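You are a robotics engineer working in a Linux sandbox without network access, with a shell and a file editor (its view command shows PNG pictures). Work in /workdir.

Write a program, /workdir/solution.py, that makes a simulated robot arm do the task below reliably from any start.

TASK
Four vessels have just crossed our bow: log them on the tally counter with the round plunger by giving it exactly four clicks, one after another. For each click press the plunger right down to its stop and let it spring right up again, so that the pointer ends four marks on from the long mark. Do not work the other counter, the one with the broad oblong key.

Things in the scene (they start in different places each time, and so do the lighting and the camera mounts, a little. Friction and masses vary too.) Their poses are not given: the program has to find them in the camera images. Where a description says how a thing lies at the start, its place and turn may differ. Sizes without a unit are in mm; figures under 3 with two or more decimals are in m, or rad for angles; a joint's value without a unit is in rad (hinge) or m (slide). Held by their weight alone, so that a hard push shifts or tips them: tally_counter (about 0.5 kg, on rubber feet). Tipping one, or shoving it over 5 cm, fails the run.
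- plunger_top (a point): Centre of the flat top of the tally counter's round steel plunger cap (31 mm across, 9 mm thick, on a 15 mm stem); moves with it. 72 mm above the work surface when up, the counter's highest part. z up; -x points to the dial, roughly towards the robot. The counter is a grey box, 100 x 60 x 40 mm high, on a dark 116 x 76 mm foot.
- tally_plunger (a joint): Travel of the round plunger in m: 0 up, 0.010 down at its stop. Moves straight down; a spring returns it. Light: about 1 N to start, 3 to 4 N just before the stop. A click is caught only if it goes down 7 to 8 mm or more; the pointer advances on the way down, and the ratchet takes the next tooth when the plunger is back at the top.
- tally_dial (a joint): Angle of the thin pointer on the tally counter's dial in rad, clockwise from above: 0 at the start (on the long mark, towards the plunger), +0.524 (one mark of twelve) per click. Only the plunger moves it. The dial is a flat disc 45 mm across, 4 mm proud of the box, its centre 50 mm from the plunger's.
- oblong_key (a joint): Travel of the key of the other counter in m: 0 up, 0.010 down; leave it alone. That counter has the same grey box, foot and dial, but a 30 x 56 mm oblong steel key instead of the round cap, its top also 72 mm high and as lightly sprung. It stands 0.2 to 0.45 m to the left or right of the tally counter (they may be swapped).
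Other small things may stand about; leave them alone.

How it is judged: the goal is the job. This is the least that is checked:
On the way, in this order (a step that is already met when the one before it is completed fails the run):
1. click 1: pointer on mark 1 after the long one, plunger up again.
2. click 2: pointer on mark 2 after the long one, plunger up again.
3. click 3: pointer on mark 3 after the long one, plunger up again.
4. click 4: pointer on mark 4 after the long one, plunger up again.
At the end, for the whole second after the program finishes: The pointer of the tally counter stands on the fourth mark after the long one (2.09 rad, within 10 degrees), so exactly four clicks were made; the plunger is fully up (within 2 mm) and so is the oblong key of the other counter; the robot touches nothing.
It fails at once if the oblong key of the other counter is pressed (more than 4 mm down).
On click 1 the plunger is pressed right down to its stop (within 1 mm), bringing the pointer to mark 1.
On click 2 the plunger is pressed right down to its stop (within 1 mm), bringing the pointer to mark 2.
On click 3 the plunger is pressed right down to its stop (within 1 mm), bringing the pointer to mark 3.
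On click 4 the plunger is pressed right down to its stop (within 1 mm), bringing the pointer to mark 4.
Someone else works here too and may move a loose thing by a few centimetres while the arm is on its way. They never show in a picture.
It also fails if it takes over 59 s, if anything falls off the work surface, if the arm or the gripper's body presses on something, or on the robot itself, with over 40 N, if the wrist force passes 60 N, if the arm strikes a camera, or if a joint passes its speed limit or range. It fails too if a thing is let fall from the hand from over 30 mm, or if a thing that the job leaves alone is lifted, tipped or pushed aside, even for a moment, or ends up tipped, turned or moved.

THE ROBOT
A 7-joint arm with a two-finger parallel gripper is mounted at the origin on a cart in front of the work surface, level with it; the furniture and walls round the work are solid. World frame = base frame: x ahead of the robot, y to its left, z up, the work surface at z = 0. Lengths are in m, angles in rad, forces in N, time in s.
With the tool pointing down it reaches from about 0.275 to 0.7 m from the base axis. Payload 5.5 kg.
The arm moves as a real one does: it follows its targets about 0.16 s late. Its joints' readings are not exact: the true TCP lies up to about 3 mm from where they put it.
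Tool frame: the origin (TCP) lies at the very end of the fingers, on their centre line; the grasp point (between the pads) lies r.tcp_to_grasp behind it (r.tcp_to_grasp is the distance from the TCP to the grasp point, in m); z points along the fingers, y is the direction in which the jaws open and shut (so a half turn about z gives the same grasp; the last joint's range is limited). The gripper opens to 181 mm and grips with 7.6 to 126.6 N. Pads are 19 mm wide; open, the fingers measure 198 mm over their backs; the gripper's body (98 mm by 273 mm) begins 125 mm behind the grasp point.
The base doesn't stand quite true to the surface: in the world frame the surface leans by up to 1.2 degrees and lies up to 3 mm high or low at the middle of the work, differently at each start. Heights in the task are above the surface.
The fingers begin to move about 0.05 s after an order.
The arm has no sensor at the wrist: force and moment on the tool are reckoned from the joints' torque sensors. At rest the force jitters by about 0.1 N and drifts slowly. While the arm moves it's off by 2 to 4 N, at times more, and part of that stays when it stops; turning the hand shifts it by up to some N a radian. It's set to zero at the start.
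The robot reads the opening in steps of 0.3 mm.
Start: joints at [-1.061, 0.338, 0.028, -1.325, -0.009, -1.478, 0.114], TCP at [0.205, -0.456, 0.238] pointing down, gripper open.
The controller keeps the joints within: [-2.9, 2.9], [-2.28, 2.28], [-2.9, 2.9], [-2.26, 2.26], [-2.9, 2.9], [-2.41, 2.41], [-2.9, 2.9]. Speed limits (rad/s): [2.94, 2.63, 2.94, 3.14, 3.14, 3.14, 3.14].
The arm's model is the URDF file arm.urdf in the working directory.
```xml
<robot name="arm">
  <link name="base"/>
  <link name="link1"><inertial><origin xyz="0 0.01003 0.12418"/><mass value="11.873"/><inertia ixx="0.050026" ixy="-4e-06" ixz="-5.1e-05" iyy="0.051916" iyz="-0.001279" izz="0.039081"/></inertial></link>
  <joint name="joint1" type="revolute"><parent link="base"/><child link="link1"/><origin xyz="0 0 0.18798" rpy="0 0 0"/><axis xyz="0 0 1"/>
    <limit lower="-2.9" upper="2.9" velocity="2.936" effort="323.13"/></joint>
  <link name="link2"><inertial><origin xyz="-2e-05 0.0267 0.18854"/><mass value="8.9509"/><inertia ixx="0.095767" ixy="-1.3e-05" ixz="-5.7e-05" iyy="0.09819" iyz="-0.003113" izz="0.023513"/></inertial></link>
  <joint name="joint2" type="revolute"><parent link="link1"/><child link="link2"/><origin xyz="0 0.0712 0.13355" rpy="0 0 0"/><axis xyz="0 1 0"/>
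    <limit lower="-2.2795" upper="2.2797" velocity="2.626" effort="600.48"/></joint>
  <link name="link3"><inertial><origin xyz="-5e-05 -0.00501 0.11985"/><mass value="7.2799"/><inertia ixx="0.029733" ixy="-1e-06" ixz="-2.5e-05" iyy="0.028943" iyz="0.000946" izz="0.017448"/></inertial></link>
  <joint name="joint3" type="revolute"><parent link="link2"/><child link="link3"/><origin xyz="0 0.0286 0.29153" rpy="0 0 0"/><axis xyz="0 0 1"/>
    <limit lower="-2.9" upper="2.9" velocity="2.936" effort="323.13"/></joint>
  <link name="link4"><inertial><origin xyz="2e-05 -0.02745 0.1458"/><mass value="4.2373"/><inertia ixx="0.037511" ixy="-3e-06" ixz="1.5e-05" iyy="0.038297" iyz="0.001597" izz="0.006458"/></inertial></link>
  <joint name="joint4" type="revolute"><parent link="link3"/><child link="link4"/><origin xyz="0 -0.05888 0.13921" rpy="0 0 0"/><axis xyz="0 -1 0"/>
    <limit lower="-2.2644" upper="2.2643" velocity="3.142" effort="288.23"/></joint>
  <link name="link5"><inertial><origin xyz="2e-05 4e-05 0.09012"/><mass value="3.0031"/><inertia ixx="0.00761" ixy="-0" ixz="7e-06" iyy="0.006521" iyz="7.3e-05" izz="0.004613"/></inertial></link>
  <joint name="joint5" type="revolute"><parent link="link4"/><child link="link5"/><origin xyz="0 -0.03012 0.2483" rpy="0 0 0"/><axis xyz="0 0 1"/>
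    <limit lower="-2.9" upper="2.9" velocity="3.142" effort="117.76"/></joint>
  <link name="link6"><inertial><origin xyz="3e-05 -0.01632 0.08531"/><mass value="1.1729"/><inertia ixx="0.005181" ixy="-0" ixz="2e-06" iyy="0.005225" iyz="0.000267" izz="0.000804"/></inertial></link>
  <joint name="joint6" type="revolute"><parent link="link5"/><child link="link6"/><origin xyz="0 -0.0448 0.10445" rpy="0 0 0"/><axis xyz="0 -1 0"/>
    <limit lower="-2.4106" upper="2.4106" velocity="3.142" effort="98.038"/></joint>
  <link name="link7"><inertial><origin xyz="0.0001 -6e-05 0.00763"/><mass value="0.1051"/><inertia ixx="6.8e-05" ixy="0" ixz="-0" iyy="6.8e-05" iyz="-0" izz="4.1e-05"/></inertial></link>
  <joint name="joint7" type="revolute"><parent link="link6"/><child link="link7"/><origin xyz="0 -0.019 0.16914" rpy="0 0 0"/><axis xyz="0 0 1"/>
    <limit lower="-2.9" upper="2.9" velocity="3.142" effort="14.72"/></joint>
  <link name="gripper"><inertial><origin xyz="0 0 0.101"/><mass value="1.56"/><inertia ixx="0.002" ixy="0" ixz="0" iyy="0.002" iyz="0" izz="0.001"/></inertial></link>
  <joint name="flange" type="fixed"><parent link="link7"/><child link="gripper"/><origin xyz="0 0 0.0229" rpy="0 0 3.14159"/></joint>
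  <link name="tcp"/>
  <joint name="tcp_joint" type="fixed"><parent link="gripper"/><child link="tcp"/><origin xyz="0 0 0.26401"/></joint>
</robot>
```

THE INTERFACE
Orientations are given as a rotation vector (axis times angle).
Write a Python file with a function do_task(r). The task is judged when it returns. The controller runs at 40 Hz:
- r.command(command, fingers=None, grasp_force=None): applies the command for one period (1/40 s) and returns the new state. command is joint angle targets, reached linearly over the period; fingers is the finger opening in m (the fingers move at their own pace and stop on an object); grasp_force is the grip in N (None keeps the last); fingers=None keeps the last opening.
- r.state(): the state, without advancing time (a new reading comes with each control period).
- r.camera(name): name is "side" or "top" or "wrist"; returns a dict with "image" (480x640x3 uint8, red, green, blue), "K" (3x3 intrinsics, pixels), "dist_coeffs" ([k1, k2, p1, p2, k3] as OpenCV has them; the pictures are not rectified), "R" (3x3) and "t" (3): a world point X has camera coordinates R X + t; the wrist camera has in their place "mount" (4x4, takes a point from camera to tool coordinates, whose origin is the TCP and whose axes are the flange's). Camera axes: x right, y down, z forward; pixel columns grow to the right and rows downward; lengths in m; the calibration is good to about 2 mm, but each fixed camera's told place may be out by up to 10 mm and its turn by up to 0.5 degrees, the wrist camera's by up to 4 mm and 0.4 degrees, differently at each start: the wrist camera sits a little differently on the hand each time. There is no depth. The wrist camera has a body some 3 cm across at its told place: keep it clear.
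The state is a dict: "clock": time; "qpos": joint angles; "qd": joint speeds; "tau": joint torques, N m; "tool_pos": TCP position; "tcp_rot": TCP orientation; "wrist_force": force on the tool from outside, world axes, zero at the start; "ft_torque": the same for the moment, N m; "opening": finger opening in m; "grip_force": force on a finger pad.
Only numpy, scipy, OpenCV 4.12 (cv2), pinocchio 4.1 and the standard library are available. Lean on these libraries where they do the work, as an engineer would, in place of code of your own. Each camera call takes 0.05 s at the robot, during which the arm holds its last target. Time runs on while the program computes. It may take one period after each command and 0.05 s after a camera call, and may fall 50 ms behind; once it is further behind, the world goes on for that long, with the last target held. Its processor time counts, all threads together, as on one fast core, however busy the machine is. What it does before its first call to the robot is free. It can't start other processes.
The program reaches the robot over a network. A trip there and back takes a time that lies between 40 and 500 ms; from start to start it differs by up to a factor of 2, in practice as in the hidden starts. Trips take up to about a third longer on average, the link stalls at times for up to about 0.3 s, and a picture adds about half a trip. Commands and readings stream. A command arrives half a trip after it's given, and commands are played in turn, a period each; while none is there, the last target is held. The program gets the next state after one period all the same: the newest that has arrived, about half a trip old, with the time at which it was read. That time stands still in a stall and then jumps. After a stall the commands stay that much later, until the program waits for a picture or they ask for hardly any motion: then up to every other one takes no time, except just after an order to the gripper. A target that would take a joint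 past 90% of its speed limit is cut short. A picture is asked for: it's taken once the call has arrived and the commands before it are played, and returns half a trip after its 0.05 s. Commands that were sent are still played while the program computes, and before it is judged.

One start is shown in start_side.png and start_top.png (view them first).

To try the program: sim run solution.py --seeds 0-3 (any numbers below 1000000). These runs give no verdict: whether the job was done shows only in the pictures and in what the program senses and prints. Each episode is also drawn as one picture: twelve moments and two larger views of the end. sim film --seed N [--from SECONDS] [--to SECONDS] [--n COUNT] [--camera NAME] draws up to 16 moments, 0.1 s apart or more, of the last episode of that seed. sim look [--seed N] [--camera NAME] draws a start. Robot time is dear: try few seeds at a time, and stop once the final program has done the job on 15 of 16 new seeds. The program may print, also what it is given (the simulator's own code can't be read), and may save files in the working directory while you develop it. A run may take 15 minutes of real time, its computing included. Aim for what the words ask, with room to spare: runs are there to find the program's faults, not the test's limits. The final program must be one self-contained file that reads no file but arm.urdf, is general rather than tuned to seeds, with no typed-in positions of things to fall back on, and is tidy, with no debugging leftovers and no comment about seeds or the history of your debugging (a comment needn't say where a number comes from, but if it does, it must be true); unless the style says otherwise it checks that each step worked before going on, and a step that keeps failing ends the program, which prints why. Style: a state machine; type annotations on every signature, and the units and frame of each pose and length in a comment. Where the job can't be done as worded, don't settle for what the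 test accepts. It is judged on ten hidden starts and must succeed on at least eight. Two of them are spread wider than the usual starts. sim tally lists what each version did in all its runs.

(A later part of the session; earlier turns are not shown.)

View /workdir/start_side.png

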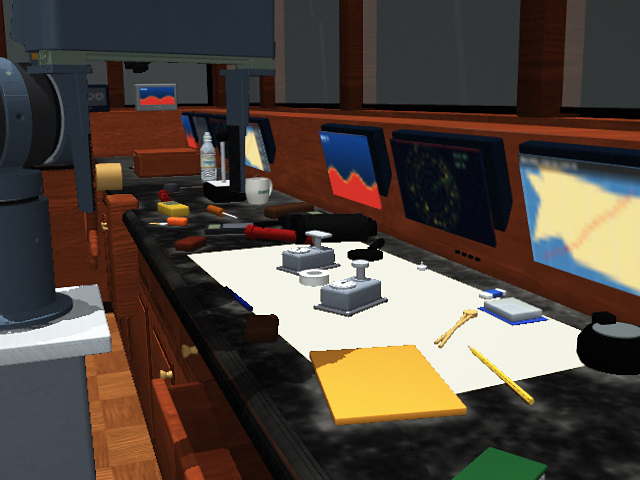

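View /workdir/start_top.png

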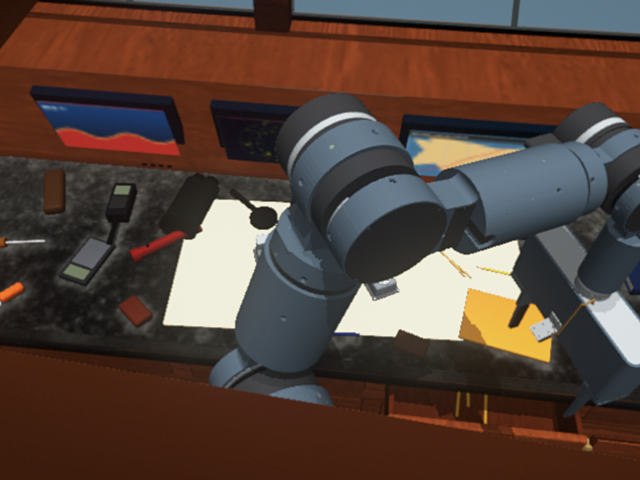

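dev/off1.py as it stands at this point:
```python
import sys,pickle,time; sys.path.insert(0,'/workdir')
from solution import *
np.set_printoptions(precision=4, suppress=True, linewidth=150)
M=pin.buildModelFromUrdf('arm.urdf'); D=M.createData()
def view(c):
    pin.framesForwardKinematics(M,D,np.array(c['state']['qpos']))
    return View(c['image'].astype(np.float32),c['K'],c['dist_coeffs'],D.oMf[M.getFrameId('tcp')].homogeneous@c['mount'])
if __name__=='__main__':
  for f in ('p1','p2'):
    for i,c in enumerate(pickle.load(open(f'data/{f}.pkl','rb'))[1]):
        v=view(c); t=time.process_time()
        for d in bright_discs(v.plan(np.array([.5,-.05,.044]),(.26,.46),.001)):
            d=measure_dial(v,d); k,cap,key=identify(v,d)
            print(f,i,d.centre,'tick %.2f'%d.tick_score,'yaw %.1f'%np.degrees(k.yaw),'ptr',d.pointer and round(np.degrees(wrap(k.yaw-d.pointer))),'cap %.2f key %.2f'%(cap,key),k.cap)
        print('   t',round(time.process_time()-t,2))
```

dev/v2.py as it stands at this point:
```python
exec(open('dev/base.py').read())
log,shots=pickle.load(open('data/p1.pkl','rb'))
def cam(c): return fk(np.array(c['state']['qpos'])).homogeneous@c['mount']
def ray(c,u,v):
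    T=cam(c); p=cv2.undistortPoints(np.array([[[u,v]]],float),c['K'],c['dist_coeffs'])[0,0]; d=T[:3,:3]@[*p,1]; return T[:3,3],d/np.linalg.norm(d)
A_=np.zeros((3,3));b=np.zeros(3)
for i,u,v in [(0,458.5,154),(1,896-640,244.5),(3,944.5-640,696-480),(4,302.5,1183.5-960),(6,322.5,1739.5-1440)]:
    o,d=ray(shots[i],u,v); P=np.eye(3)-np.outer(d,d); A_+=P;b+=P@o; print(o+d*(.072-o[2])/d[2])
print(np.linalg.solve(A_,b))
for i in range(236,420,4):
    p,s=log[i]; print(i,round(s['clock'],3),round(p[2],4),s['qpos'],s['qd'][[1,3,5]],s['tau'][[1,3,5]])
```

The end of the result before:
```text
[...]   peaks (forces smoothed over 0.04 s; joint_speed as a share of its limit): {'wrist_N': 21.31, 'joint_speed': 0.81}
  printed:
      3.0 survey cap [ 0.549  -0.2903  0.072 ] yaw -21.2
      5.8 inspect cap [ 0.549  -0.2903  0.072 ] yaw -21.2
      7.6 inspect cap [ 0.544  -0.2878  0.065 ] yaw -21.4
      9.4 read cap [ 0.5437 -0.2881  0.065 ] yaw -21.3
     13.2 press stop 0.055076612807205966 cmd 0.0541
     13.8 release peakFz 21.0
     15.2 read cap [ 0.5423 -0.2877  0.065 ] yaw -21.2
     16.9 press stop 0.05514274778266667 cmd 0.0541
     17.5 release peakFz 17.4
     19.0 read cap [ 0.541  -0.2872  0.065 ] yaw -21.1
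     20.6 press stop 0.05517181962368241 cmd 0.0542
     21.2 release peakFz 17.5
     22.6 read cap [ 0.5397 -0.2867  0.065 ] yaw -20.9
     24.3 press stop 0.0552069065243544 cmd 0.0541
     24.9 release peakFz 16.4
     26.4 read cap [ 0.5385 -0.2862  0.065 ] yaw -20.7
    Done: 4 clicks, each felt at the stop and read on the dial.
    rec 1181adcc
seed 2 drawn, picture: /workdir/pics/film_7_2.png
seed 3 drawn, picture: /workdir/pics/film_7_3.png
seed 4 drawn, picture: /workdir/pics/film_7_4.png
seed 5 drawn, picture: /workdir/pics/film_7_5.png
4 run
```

```bash
cd /workdir; cat > dev/show.py <<'E'
from off1 import *
rows=[]
for n in sys.argv[1:]:
    log,sh=pickle.load(open(f'data/r_{n}.pkl','rb'))
    ims=[sh[0]['image'][:340]]+[cv2.resize(c['image'][140:330,190:400],None,fx=340/190,fy=340/190,interpolation=cv2.INTER_CUBIC) for c in (sh[1],sh[2],sh[-1])]
    rows.append(np.hstack(ims)[...,::-1])
    for c in sh[:4]:
        v=view(c)
        for d in find_dials(v,np.array([.5,-.05,.044]),(.26,.46)):
            k,cap,key=identify(v,d)
            print(n,c['tag'],d.centre,'tick %.2f'%d.tick_score,'yaw %.1f'%np.degrees(k.yaw),'ptr',d.pointer and round(np.degrees(wrap(k.yaw-d.pointer))),'cap %.2f key %.2f'%(cap,key))
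cv2.imwrite('data/m.png',np.vstack(rows))
E
python3 dev/show.py b6a2448f eca8f304 68ca534f 1181adcc
```

View /workdir/data/m.png

View /workdir/pics/film_7_3.png

```text
b6a2448f survey [ 0.568  -0.1566  0.0431] tick 0.76 yaw -22.2 ptr 147 cap 0.25 key 0.88
b6a2448f survey [0.5423 0.1262 0.0449] tick 0.74 yaw -20.1 ptr 0 cap 0.71 key 0.16
b6a2448f inspect [0.5459 0.1297 0.0432] tick 0.79 yaw -20.3 ptr 1 cap 0.75 key 0.72
b6a2448f inspect [0.5454 0.1302 0.0419] tick 0.78 yaw -20.4 ptr 5 cap 0.76 key 0.39
b6a2448f read [0.5454 0.1298 0.0433] tick 0.80 yaw -20.3 ptr 3 cap 0.30 key 0.44
eca8f304 survey [ 0.3604 -0.1555  0.0447] tick 0.74 yaw 8.2 ptr 150 cap 0.22 key 0.74
eca8f304 survey [0.4212 0.1473 0.0518] tick 0.73 yaw -30.0 ptr -3 cap 0.76 key 0.23
eca8f304 inspect [ 0.3583 -0.1531  0.0446] tick 0.64 yaw -82.2 ptr 53 cap 0.14 key 0.03
eca8f304 inspect [0.4173 0.1506 0.0418] tick 0.76 yaw -30.0 ptr -1 cap 0.82 key 0.74
eca8f304 inspect [0.4175 0.1513 0.0417] tick 0.75 yaw -30.2 ptr 2 cap 0.65 key 0.44
eca8f304 read [0.4171 0.1515 0.0426] tick 0.77 yaw -30.1 ptr -1 cap 0.39 key 0.36
68ca534f survey [0.4458 0.1504 0.0458] tick 0.72 yaw 21.7 ptr 155 cap 0.25 key 0.84
68ca534f survey [ 0.5554 -0.1789  0.0422] tick 0.76 yaw 5.2 ptr 1 cap 0.74 key 0.40
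68ca534f inspect [ 0.5529 -0.1808  0.0436] tick 0.75 yaw 5.3 ptr -4 cap 0.68 key 0.67
68ca534f inspect [ 0.5534 -0.1796  0.0424] tick 0.76 yaw 5.4 ptr 1 cap 0.74 key 0.43
68ca534f inspect [0.4423 0.1537 0.0376] tick 0.58 yaw 21.7 ptr 160 cap 0.25 key 0.57
68ca534f read [ 0.5527 -0.1797  0.0444] tick 0.75 yaw 5.4 ptr -1 cap 0.29 key 0.28
1181adcc survey [ 0.502  -0.2753  0.0366] tick 0.74 yaw -21.2 ptr 2 cap 0.75 key 0.30
1181adcc survey [0.6498 0.0709 0.0457] tick 0.76 yaw -32.4 ptr 154 cap 0.28 key 0.90
1181adcc inspect [ 0.4972 -0.2712  0.0356] tick 0.75 yaw -21.4 ptr 1 cap 0.69 key 0.70
1181adcc inspect [ 0.4974 -0.2696  0.0369] tick 0.77 yaw -21.4 ptr 4 cap 0.74 key 0.30
1181adcc read [ 0.4971 -0.27    0.0366] tick 0.76 yaw -21.3 ptr 3 cap 0.29 key 0.39
```

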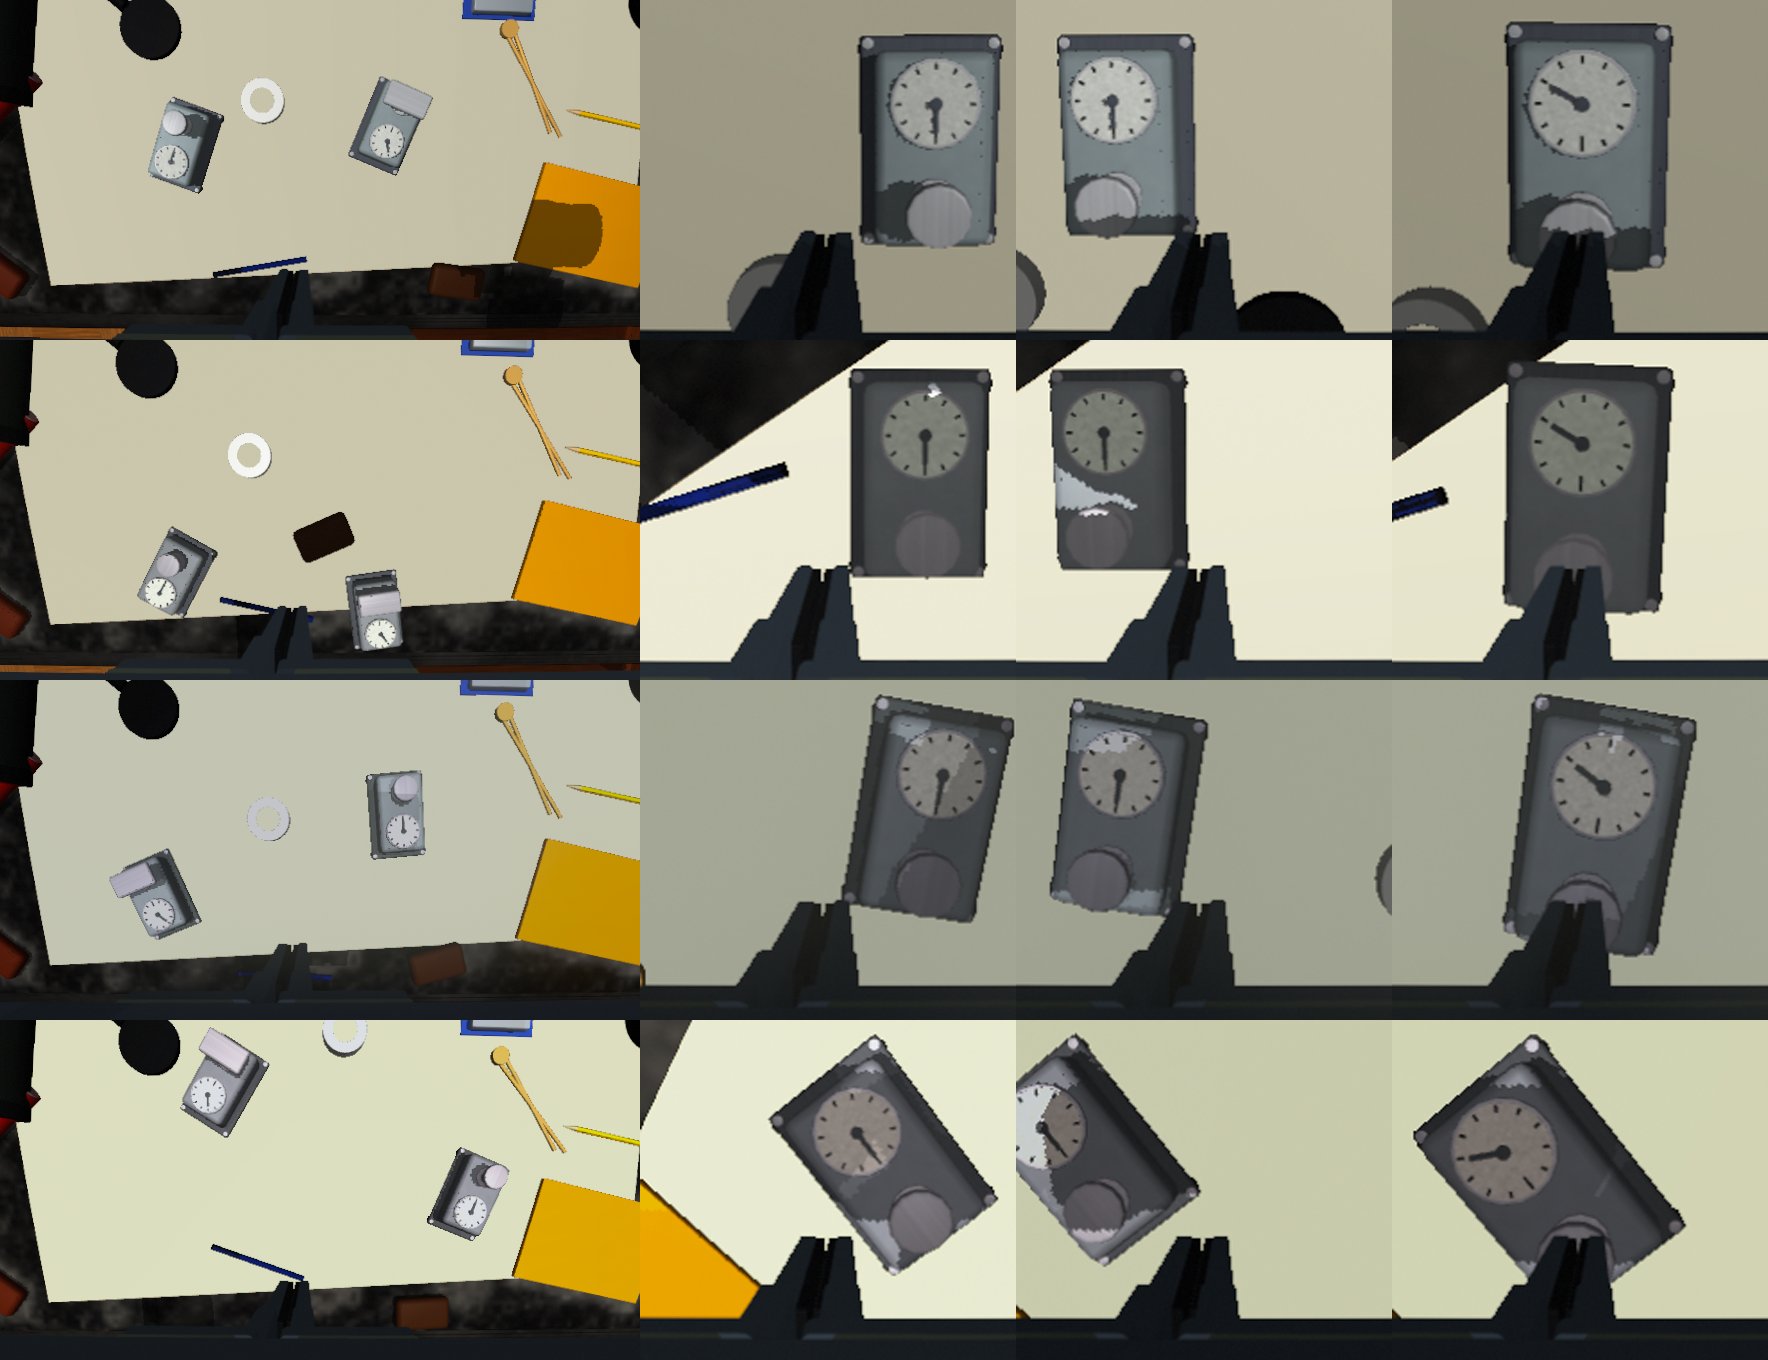

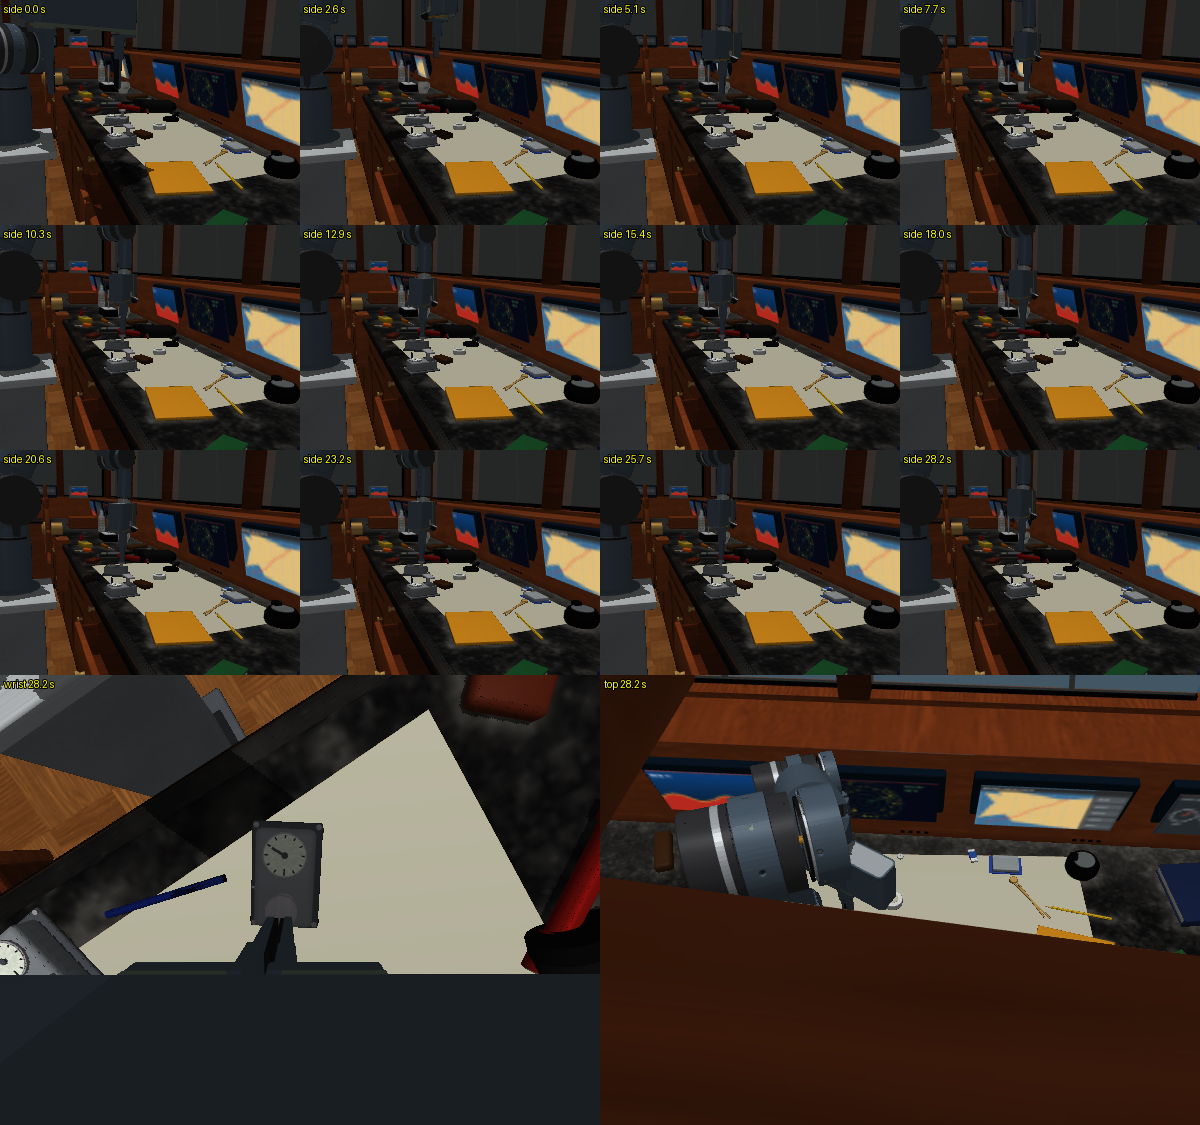

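```bash
cd /workdir; cat > dev/fr.py <<'E'
exec(open('dev/base.py').read())
np.set_printoptions(precision=1, suppress=True, linewidth=170)
import sys
for n in sys.argv[1:]:
    log,sh=pickle.load(open(f'data/r_{n}.pkl','rb'))
    i0=[i for i in range(1,len(log)) if log[i][2]=='release' and log[i-1][2]!='release'][1]
    q0=np.array(log[i0][1]['qpos']); T=fk(q0); yaw=np.arctan2(T.rotation[1,0],T.rotation[0,0]); p0=T.translation; rad=p0[:2]/np.linalg.norm(p0[:2])
    print(n,q0, 'r',np.linalg.norm(p0[:2]))
    for i in range(i0-2,i0+(125 if n==sys.argv[1] else 44),2):
        p,s,tag=log[i]; qc=ik(p,yaw,q0); d=s['tool_pos']-p0
        print(tag[:3],'%.2f'%s['clock'],'cmd',1e3*(qc-q0)[[1,3,5]],'q',1e3*(s['qpos']-q0)[[1,3,5]],'tau',s['tau'][[1,3,5]],'rad %.1f z %.1f'%(1e3*d[:2]@rad,1e3*d[2]),'F %.1f %.1f'%(s['wrist_force'][:2]@rad,s['wrist_force'][2]))
E
python3 dev/fr.py eca8f304 68ca534f b6a2448f
```

```text
eca8f304 [ 0.4  0.4  0.  -1.7 -0.  -1.  -2.2] r 0.4775467057968048
pre 16.97 cmd [ 1.4 -0.8  1.4] q [-0.3 -0.  -0.2] tau [-20.5  -1.2   5.6] rad -0.0 z 0.1 F -4.0 15.1
rel 17.02 cmd [ 1.3 -0.8  1.3] q [0. 0. 0.] tau [-21.2  -1.9   5.8] rad 0.0 z 0.0 F -4.2 19.7
rel 17.07 cmd [ 0.6 -0.1 -0.1] q [0.1 0.  0.1] tau [-20.3  -2.2   5.8] rad 0.0 z -0.0 F -4.5 21.6
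rel 17.12 cmd [-1.7  2.2 -4.7] q [0.1 0.  0.1] tau [-19.5  -2.4   6. ] rad 0.0 z -0.1 F -4.6 21.9
rel 17.18 cmd [ -5.8   6.3 -12.9] q [0.1 0.  0.1] tau [-20.2  -2.2   5.9] rad 0.0 z -0.1 F -4.6 21.8
rel 17.23 cmd [-11.4  12.2 -24.4] q [0.1 0.  0.1] tau [-25.9  -0.3   4.9] rad 0.0 z -0.1 F -4.6 21.9
rel 17.27 cmd [-18.   19.4 -38.3] q [0.1 0.  0.1] tau [-38.1   4.3   2.5] rad 0.0 z -0.1 F -4.6 21.8
rel 17.32 cmd [-24.9  27.2 -52.9] q [0.1 0.  0.1] tau [-70.1  16.9  -4.4] rad 0.0 z -0.1 F -4.3 21.8
rel 17.38 cmd [-31.2  34.8 -66.8] q [-0.   0.2 -1.6] tau [-102.    34.2   -9.8] rad -0.6 z 0.1 F 9.2 18.6
rel 17.43 cmd [-36.3  41.3 -78.4] q [-1.4  0.8 -9.4] tau [-118.9   47.9   -6.5] rad -3.3 z 0.9 F -2.6 -1.2
rel 17.47 cmd [-39.9  46.  -86.7] q [ -4.    3.1 -20.4] tau [-125.1   53.8   -4.9] rad -6.2 z 2.8 F -1.5 -2.9
rel 17.52 cmd [-41.9  48.6 -91.3] q [-10.   10.1 -36.3] tau [-124.7   54.2   -4.7] rad -7.3 z 7.8 F -2.4 -4.6
rel 17.57 cmd [-42.5  49.4 -92.7] q [-17.1  19.  -50.1] tau [-108.5   47.2   -4.3] rad -6.0 z 13.8 F -1.7 -3.8
ali 17.62 cmd [-42.5  49.4 -92.8] q [-24.9  28.3 -62.4] tau [-87.8  41.1  -4.2] rad -3.8 z 20.2 F -1.5 -2.1
ali 17.67 cmd [-42.3  48.9 -92. ] q [-30.9  34.9 -71. ] tau [-73.1  38.3  -4. ] rad -2.1 z 25.1 F -1.1 -1.7
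ali 17.73 cmd [-41.5  47.3 -89.6] q [-37.6  41.4 -80.1] tau [-61.6  37.4  -4. ] rad -0.5 z 30.3 F -0.7 -1.2
ali 17.77 cmd [-40.1  44.3 -85.2] q [-40.6  44.2 -84.3] tau [-61.8  38.7  -4.1] rad -0.0 z 32.5 F -0.4 -1.8
ali 17.82 cmd [-38.1  40.2 -79.1] q [-42.3  45.9 -87.5] tau [-67.8  40.4  -4.1] rad 0.0 z 33.9 F -0.5 -1.9
ali 17.87 cmd [-35.7  35.3 -71.8] q [-42.6  46.5 -88.9] tau [-71.4  41.   -4.1] rad -0.2 z 34.2 F -0.4 -2.8
ali 17.93 cmd [-33.1  30.2 -64. ] q [-42.6  46.5 -89. ] tau [-58.2  34.2  -1.9] rad -0.2 z 34.2 F -0.3 -2.7
ali 17.97 cmd [-30.5  25.4 -56.7] q [-42.6  46.5 -89. ] tau [-44.1  24.5   2.3] rad -0.2 z 34.2 F -0.3 -2.6
ali 18.02 cmd [-28.4  21.4 -50.6] q [-42.6  46.5 -88. ] tau [-21.7   7.6   6.6] rad 0.2 z 34.2 F -1.9 -2.5
ali 18.07 cmd [-26.8  18.6 -46.2] q [-42.3  46.1 -82. ] tau [-8.5 -7.   5.2] rad 2.6 z 33.9 F -0.9 -1.9
ali 18.12 cmd [-26.   17.  -43.8] q [-40.4  42.  -72.9] tau [-7.3 -6.2  4.5] rad 3.8 z 31.8 F -0.1 -0.2
ali 18.17 cmd [-25.7  16.5 -43. ] q [-38.   37.1 -66.9] tau [-13.8  -1.3   4.5] rad 2.8 z 29.2 F 0.5 -0.7
rea 18.23 cmd [-25.7  16.5 -43. ] q [-34.1  29.8 -59.3] tau [-25.8   4.2   4.5] rad 0.7 z 25.0 F -0.1 -0.6
rea 18.27 cmd [-25.7  16.5 -43. ] q [-30.8  24.8 -53.9] tau [-34.6   5.7   4.4] rad -0.8 z 22.0 F -0.1 -0.5
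rea 18.32 cmd [-25.7  16.5 -43. ] q [-28.5  21.9 -50.5] tau [-39.1   5.3   4.1] rad -1.6 z 20.0 F 0.5 -0.9
rea 18.38 cmd [-25.7  16.5 -43. ] q [-26.5  19.5 -47.2] tau [-39.5   3.7   4.1] rad -2.1 z 18.3 F 0.9 -0.6
rea 18.43 cmd [-25.7  16.5 -43. ] q [-25.7  18.6 -45.6] tau [-36.3   2.6   4.2] rad -2.2 z 17.7 F 0.7 -1.1
rea 18.48 cmd [-25.7  16.5 -43. ] q [-25.6  18.1 -44.6] tau [-33.1   1.9   4.3] rad -2.1 z 17.5 F 0.6 -1.3
rea 18.52 cmd [-25.7  16.5 -43. ] q [-25.6  17.8 -44. ] tau [-33.5   1.5   4.3] rad -2.1 z 17.4 F 0.7 -1.1
rea 18.57 cmd [-25.7  16.5 -43. ] q [-25.6  17.5 -43.7] tau [-33.8   1.4   4.3] rad -2.1 z 17.3 F 0.6 -1.1
rea 18.62 cmd [-25.7  16.5 -43. ] q [-25.6  17.2 -43.5] tau [-34.1   1.4   4.2] rad -2.1 z 17.2 F 0.8 -1.1
rea 18.66 cmd [-25.7  16.5 -43. ] q [-25.6  17.1 -43.3] tau [-34.2   1.5   4.3] rad -2.2 z 17.2 F 0.8 -1.2
rea 18.73 cmd [-25.7  16.5 -43. ] q [-25.6  16.9 -43.2] tau [-34.5   1.5   4.3] rad -2.2 z 17.1 F 0.8 -1.2
rea 18.97 cmd [-25.7  16.5 -43. ] q [-25.6  16.6 -43. ] tau [-35.4   1.3   4.2] rad -2.4 z 17.0 F 0.9 -1.3
pre 19.02 cmd [-25.7  16.5 -42.9] q [-25.6  16.6 -43. ] tau [-35.6   1.3   4.2] rad -2.4 z 17.0 F 0.9 -1.3
pre 19.07 cmd [-25.5  16.2 -42.5] q [-25.6  16.5 -43. ] tau [-35.8   1.3   4.2] rad -2.4 z 17.0 F 0.9 -1.4
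pre 19.12 cmd [-25.   15.7 -41.5] q [-25.6  16.5 -43. ] tau [-35.9   1.3   4.2] rad -2.4 z 17.0 F 0.9 -1.3
pre 19.17 cmd [-24.2  14.8 -39.8] q [-25.6  16.5 -43. ] tau [-35.8   1.3   4.2] rad -2.4 z 17.0 F 0.9 -1.3
pre 19.22 cmd [-23.1  13.6 -37.4] q [-25.6  16.5 -42.9] tau [-34.5   1.    4.3] rad -2.4 z 17.0 F 0.8 -1.2
pre 19.27 cmd [-21.6  11.9 -34.3] q [-25.6  16.3 -42.5] tau [-31.1   0.7   4.4] rad -2.3 z 16.9 F 0.6 -0.9
pre 19.32 cmd [-19.9  10.  -30.6] q [-25.6  16.  -41.8] tau [-25.    0.4   4.5] rad -2.2 z 16.8 F 0.7 -0.8
pre 19.36 cmd [-17.9   7.8 -26.5] q [-25.6  15.5 -40.8] tau [-19.1   0.2   4.6] rad -2.1 z 16.7 F 0.4 -0.4
pre 19.42 cmd [-15.8   5.6 -22.1] q [-25.   14.4 -38.7] tau [-17.4  -0.    4.6] rad -1.9 z 16.1 F 0.3 -0.5
pre 19.45 cmd [-13.6   3.3 -17.7] q [-24.3  13.6 -37.1] tau [-17.8  -0.2   4.6] rad -1.9 z 15.5 F 0.3 -0.5
pre 19.52 cmd [-11.5   1.1 -13.4] q [-22.2  11.4 -33.1] tau [-20.6   0.5   4.7] rad -2.0 z 13.9 F -0.2 -1.4
pre 19.57 cmd [-9.6 -0.8 -9.5] q [-20.2   9.5 -29.6] tau [-22.6   0.5   4.7] rad -2.1 z 12.3 F -0.0 -1.1
pre 19.61 cmd [-7.9 -2.6 -6.1] q [-18.3   7.8 -26.4] tau [-24.6   1.    4.8] rad -2.3 z 10.9 F -0.6 -1.6
pre 19.67 cmd [-6.5 -3.9 -3.4] q [-15.7   5.3 -21.4] tau [-25.9   0.2   4.3] rad -2.3 z 8.9 F 0.6 0.3
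pre 19.71 cmd [-5.5 -5.  -1.3] q [-13.8   3.6 -17.9] tau [-26.7  -0.2   4.2] rad -2.3 z 7.5 F 0.7 1.6
pre 19.76 cmd [-4.8 -5.6 -0. ] q [-11.7   1.7 -13.9] tau [-27.5  -0.4   4.1] rad -2.2 z 6.0 F 1.1 1.8
pre 19.81 cmd [-4.5 -5.9  0.6] q [ -9.8  -0.2 -10.2] tau [-28.6  -0.2   3.9] rad -2.3 z 4.5 F 1.2 1.5
pre 19.87 cmd [-4.4 -6.   0.8] q [-7.9 -2.1 -6.4] tau [-29.   -1.    3.4] rad -2.3 z 3.1 F 2.6 2.9
pre 19.92 cmd [-4.4 -6.1  0.9] q [-6.6 -3.4 -3.8] tau [-29.7  -1.1   3.2] rad -2.3 z 2.1 F 3.0 2.8
pre 19.96 cmd [-4.3 -6.1  1. ] q [-5.7 -4.2 -2.2] tau [-29.9  -1.2   3.1] rad -2.3 z 1.5 F 3.0 3.0
pre 20.02 cmd [-4.2 -6.2  1.2] q [-5.  -5.  -0.6] tau [-29.4  -1.5   3.1] rad -2.3 z 0.9 F 3.2 3.5
pre 20.06 cmd [-3.9 -6.5  1.8] q [-4.7 -5.3  0. ] tau [-28.6  -1.5   3.2] rad -2.3 z 0.6 F 2.7 3.3
pre 20.12 cmd [-3.6 -6.7  2.3] q [-4.6 -5.6  0.5] tau [-26.9  -1.7   3.3] rad -2.3 z 0.5 F 2.6 3.8
pre 20.17 cmd [-3.4 -7.   2.8] q [-4.6 -5.7  0.8] tau [-25.3  -2.2   3.4] rad -2.2 z 0.5 F 2.4 4.9
pre 20.22 cmd [-3.1 -7.3  3.3] q [-4.6 -5.9  1. ] tau [-23.1  -2.4   3.6] rad -2.2 z 0.4 F 1.7 5.5
pre 20.27 cmd [-3.  -7.4  3.6] q [-4.6 -6.1  1.4] tau [-21.1  -2.1   3.8] rad -2.2 z 0.4 F 1.0 6.4
pre 20.32 cmd [-2.8 -7.6  3.9] q [-4.6 -6.3  1.7] tau [-18.9  -2.2   4. ] rad -2.1 z 0.3 F 0.4 8.0
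68ca534f [-0.2  0.7  0.  -1.2 -0.  -1.2  2.7] r 0.6275845175985348
pre 16.25 cmd [ 1.2 -0.8  1.6] q [ 0.   0.2 -0.2] tau [-40.    0.2   5.5] rad -0.0 z 0.0 F -1.8 14.4
rel 16.32 cmd [ 1.2 -0.7  1.5] q [0. 0. 0.] tau [-39.1   0.    5.6] rad -0.0 z -0.0 F -2.0 16.1
rel 16.37 cmd [0.7 0.1 0.2] q [-0.  -0.1  0.1] tau [-38.8  -0.1   5.7] rad 0.0 z -0.0 F -2.2 17.0
rel 16.42 cmd [-0.8  2.5 -3.7] q [-0.  -0.1  0.2] tau [-38.7  -0.3   5.8] rad 0.0 z -0.0 F -2.5 17.6
rel 16.47 cmd [ -3.4   7.1 -10.9] q [-0.  -0.1  0.2] tau [-38.7  -0.4   5.8] rad 0.0 z -0.0 F -2.5 17.9
rel 16.52 cmd [ -7.   13.7 -21. ] q [-0.  -0.1  0.2] tau [-40.3   0.6   5.5] rad 0.0 z -0.0 F -2.5 17.9
rel 16.57 cmd [-11.1  21.7 -33.2] q [-0.  -0.1  0.2] tau [-45.3   3.6   4.3] rad 0.0 z -0.0 F -2.5 17.9
rel 16.61 cmd [-15.4  30.5 -46.2] q [-0.  -0.1  0.2] tau [-55.3  10.1   1.5] rad 0.0 z -0.0 F -2.5 17.9
rel 16.68 cmd [-19.2  39.  -58.6] q [-0.  -0.1 -0.1] tau [-83.   29.8  -5.6] rad -0.1 z -0.0 F 1.0 17.4
rel 16.71 cmd [-22.3  46.3 -69. ] q [-0.   0.1 -1.4] tau [-101.9   41.9   -9.9] rad -0.6 z 0.0 F 11.2 15.1
rel 16.76 cmd [-24.5  51.6 -76.5] q [ 0.   2.  -7.9] tau [-129.9   50.4   -7.9] rad -2.5 z 0.6 F 3.5 1.4
rel 16.82 cmd [-25.7  54.6 -80.7] q [ -1.7   9.  -24.1] tau [-148.1   56.3   -5.7] rad -5.4 z 4.1 F 1.1 -0.8
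rel 16.88 cmd [-26.   55.6 -82. ] q [ -5.1  17.9 -37. ] tau [-143.4   52.2   -4.8] rad -5.3 z 9.2 F -0.2 -1.8
ali 16.93 cmd [-26.   55.6 -82. ] q [ -9.9  28.  -48.9] tau [-127.6   45.4   -4.8] rad -3.9 z 15.6 F 0.5 -0.7
ali 16.97 cmd [-26.   54.9 -81.2] q [-14.4  35.9 -57.6] tau [-112.9   41.3   -4.5] rad -2.4 z 21.1 F 0.2 0.5
ali 17.00 cmd [-25.7  52.8 -78.9] q [-17.8  41.2 -63.5] tau [-103.1   39.6   -4.1] rad -1.3 z 25.0 F -0.4 1.0
ali 17.07 cmd [-25.3  48.9 -74.6] q [-23.5  49.2 -72.8] tau [-92.5  38.9  -4.3] rad 0.1 z 31.2 F 0.2 1.4
ali 17.12 cmd [-24.6  43.6 -68.6] q [-25.2  51.3 -75.8] tau [-94.4  40.7  -4.2] rad 0.3 z 33.1 F -0.4 1.1
ali 17.17 cmd [-23.8  37.3 -61.5] q [-26.1  52.5 -77.9] tau [-100.2   41.8   -4.1] rad 0.2 z 34.0 F -0.5 1.0
ali 17.22 cmd [-22.9  30.8 -54. ] q [-26.1  52.6 -78.4] tau [-101.2   38.6   -3.8] rad 0.1 z 34.1 F -0.0 -0.0
ali 17.26 cmd [-22.   24.6 -47. ] q [-26.1  52.6 -78.4] tau [-97.5  29.6  -1.2] rad 0.1 z 34.1 F -0.2 0.0
ali 17.32 cmd [-21.2  19.5 -41.1] q [-26.1  52.6 -78.2] tau [-88.6   4.4   6.1] rad 0.1 z 34.1 F -1.2 0.3
ali 17.37 cmd [-20.6  15.9 -36.9] q [-26.2  51.9 -75. ] tau [-81.3  -7.4   5.5] rad 1.3 z 33.9 F 0.3 1.3
b6a2448f [ 0.3  0.7  0.  -1.3 -0.  -1.2 -2.5] r 0.6031870818547233
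pre 17.07 cmd [ 1.4 -0.7  1. ] q [ 0.   0.  -0.1] tau [-33.8  -0.1   5.1] rad -0.0 z 0.0 F -2.3 13.4
rel 17.12 cmd [ 1.4 -0.6  1. ] q [0. 0. 0.] tau [-34.1  -0.2   5.2] rad 0.0 z 0.0 F -2.5 13.8
rel 17.18 cmd [ 0.9  0.1 -0.3] q [0.2 0.  0.1] tau [-37.6  -0.4   5.1] rad 0.0 z -0.1 F -2.6 17.3
rel 17.20 cmd [-0.7  2.5 -4.3] q [0.3 0.  0.1] tau [-38.1  -0.4   5.1] rad 0.0 z -0.1 F -2.5 19.3
rel 17.26 cmd [ -3.6   6.9 -11.6] q [0.4 0.  0.2] tau [-37.   -0.5   5.1] rad 0.0 z -0.2 F -2.5 21.7
rel 17.32 cmd [ -7.6  13.1 -21.8] q [0.4 0.  0.2] tau [-37.   -0.4   5.1] rad 0.0 z -0.2 F -2.6 21.7
rel 17.38 cmd [-12.2  20.8 -34.1] q [0.4 0.  0.2] tau [-40.2   1.2   4.5] rad 0.0 z -0.2 F -2.6 21.7
rel 17.43 cmd [-17.   29.2 -47.2] q [0.4 0.  0.2] tau [-49.9   6.6   2.1] rad 0.0 z -0.2 F -2.7 21.6
rel 17.47 cmd [-21.3  37.3 -59.7] q [0.4 0.1 0.2] tau [-64.9  15.3  -2. ] rad 0.0 z -0.2 F -2.7 21.6
rel 17.52 cmd [-24.9  44.2 -70.1] q [ 0.4  0.2 -0.7] tau [-96.1  35.   -8.2] rad -0.3 z -0.2 F 6.5 21.1
rel 17.57 cmd [-27.3  49.3 -77.6] q [ 0.2  1.3 -4.8] tau [-121.4   44.3  -10.6] rad -1.4 z 0.3 F 6.2 4.4
rel 17.62 cmd [-28.7  52.1 -81.8] q [ -0.6   3.8 -14.6] tau [-135.    51.7   -5.4] rad -4.3 z 1.6 F 0.6 0.7
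rel 17.67 cmd [-29.1  53.  -83.1] q [ -2.9   9.1 -27.1] tau [-144.4   56.7   -5. ] rad -6.2 z 4.7 F -1.4 -1.9
ali 17.73 cmd [-29.1  53.  -83.2] q [ -7.8  19.1 -42. ] tau [-135.9   51.5   -4.1] rad -5.9 z 11.0 F -2.7 -1.9
ali 17.77 cmd [-29.   52.4 -82.4] q [-12.3  27.2 -51.7] tau [-121.8   45.8   -4. ] rad -4.6 z 16.4 F -2.8 -0.8
ali 17.81 cmd [-28.6  50.6 -80.1] q [-17.1  34.7 -60.2] tau [-107.1   41.7   -3.8] rad -2.9 z 21.7 F -3.5 0.1
ali 17.85 cmd [-27.8  47.2 -76. ] q [-21.5  40.8 -67.1] tau [-95.3  39.2  -3.9] rad -1.5 z 26.4 F -2.3 0.7
ali 17.93 cmd [-26.7  42.5 -70.3] q [-27.   47.5 -75.3] tau [-88.9  40.4  -3.8] rad -0.2 z 31.9 F -2.4 -0.4
ali 17.97 cmd [-25.4  37.  -63.4] q [-28.5  49.2 -77.8] tau [-91.6  41.6  -3.9] rad -0.1 z 33.4 F -2.0 -0.1
ali 18.02 cmd [-23.9  31.2 -56.2] q [-29.1  50.  -79.4] tau [-98.1  42.6  -3.8] rad -0.2 z 34.0 F -1.9 -0.5
ali 18.07 cmd [-22.5  25.8 -49.3] q [-29.   50.  -79.5] tau [-94.   37.7  -2.7] rad -0.3 z 34.0 F -1.8 -0.6
ali 18.12 cmd [-21.3  21.3 -43.6] q [-29.   50.  -79.5] tau [-84.1  23.2   2.3] rad -0.3 z 34.0 F -1.9 -0.7
ali 18.17 cmd [-20.4  18.1 -39.6] q [-29.   50.  -79.3] tau [-74.1   7.2   6.7] rad -0.2 z 34.0 F -3.0 -0.5
```

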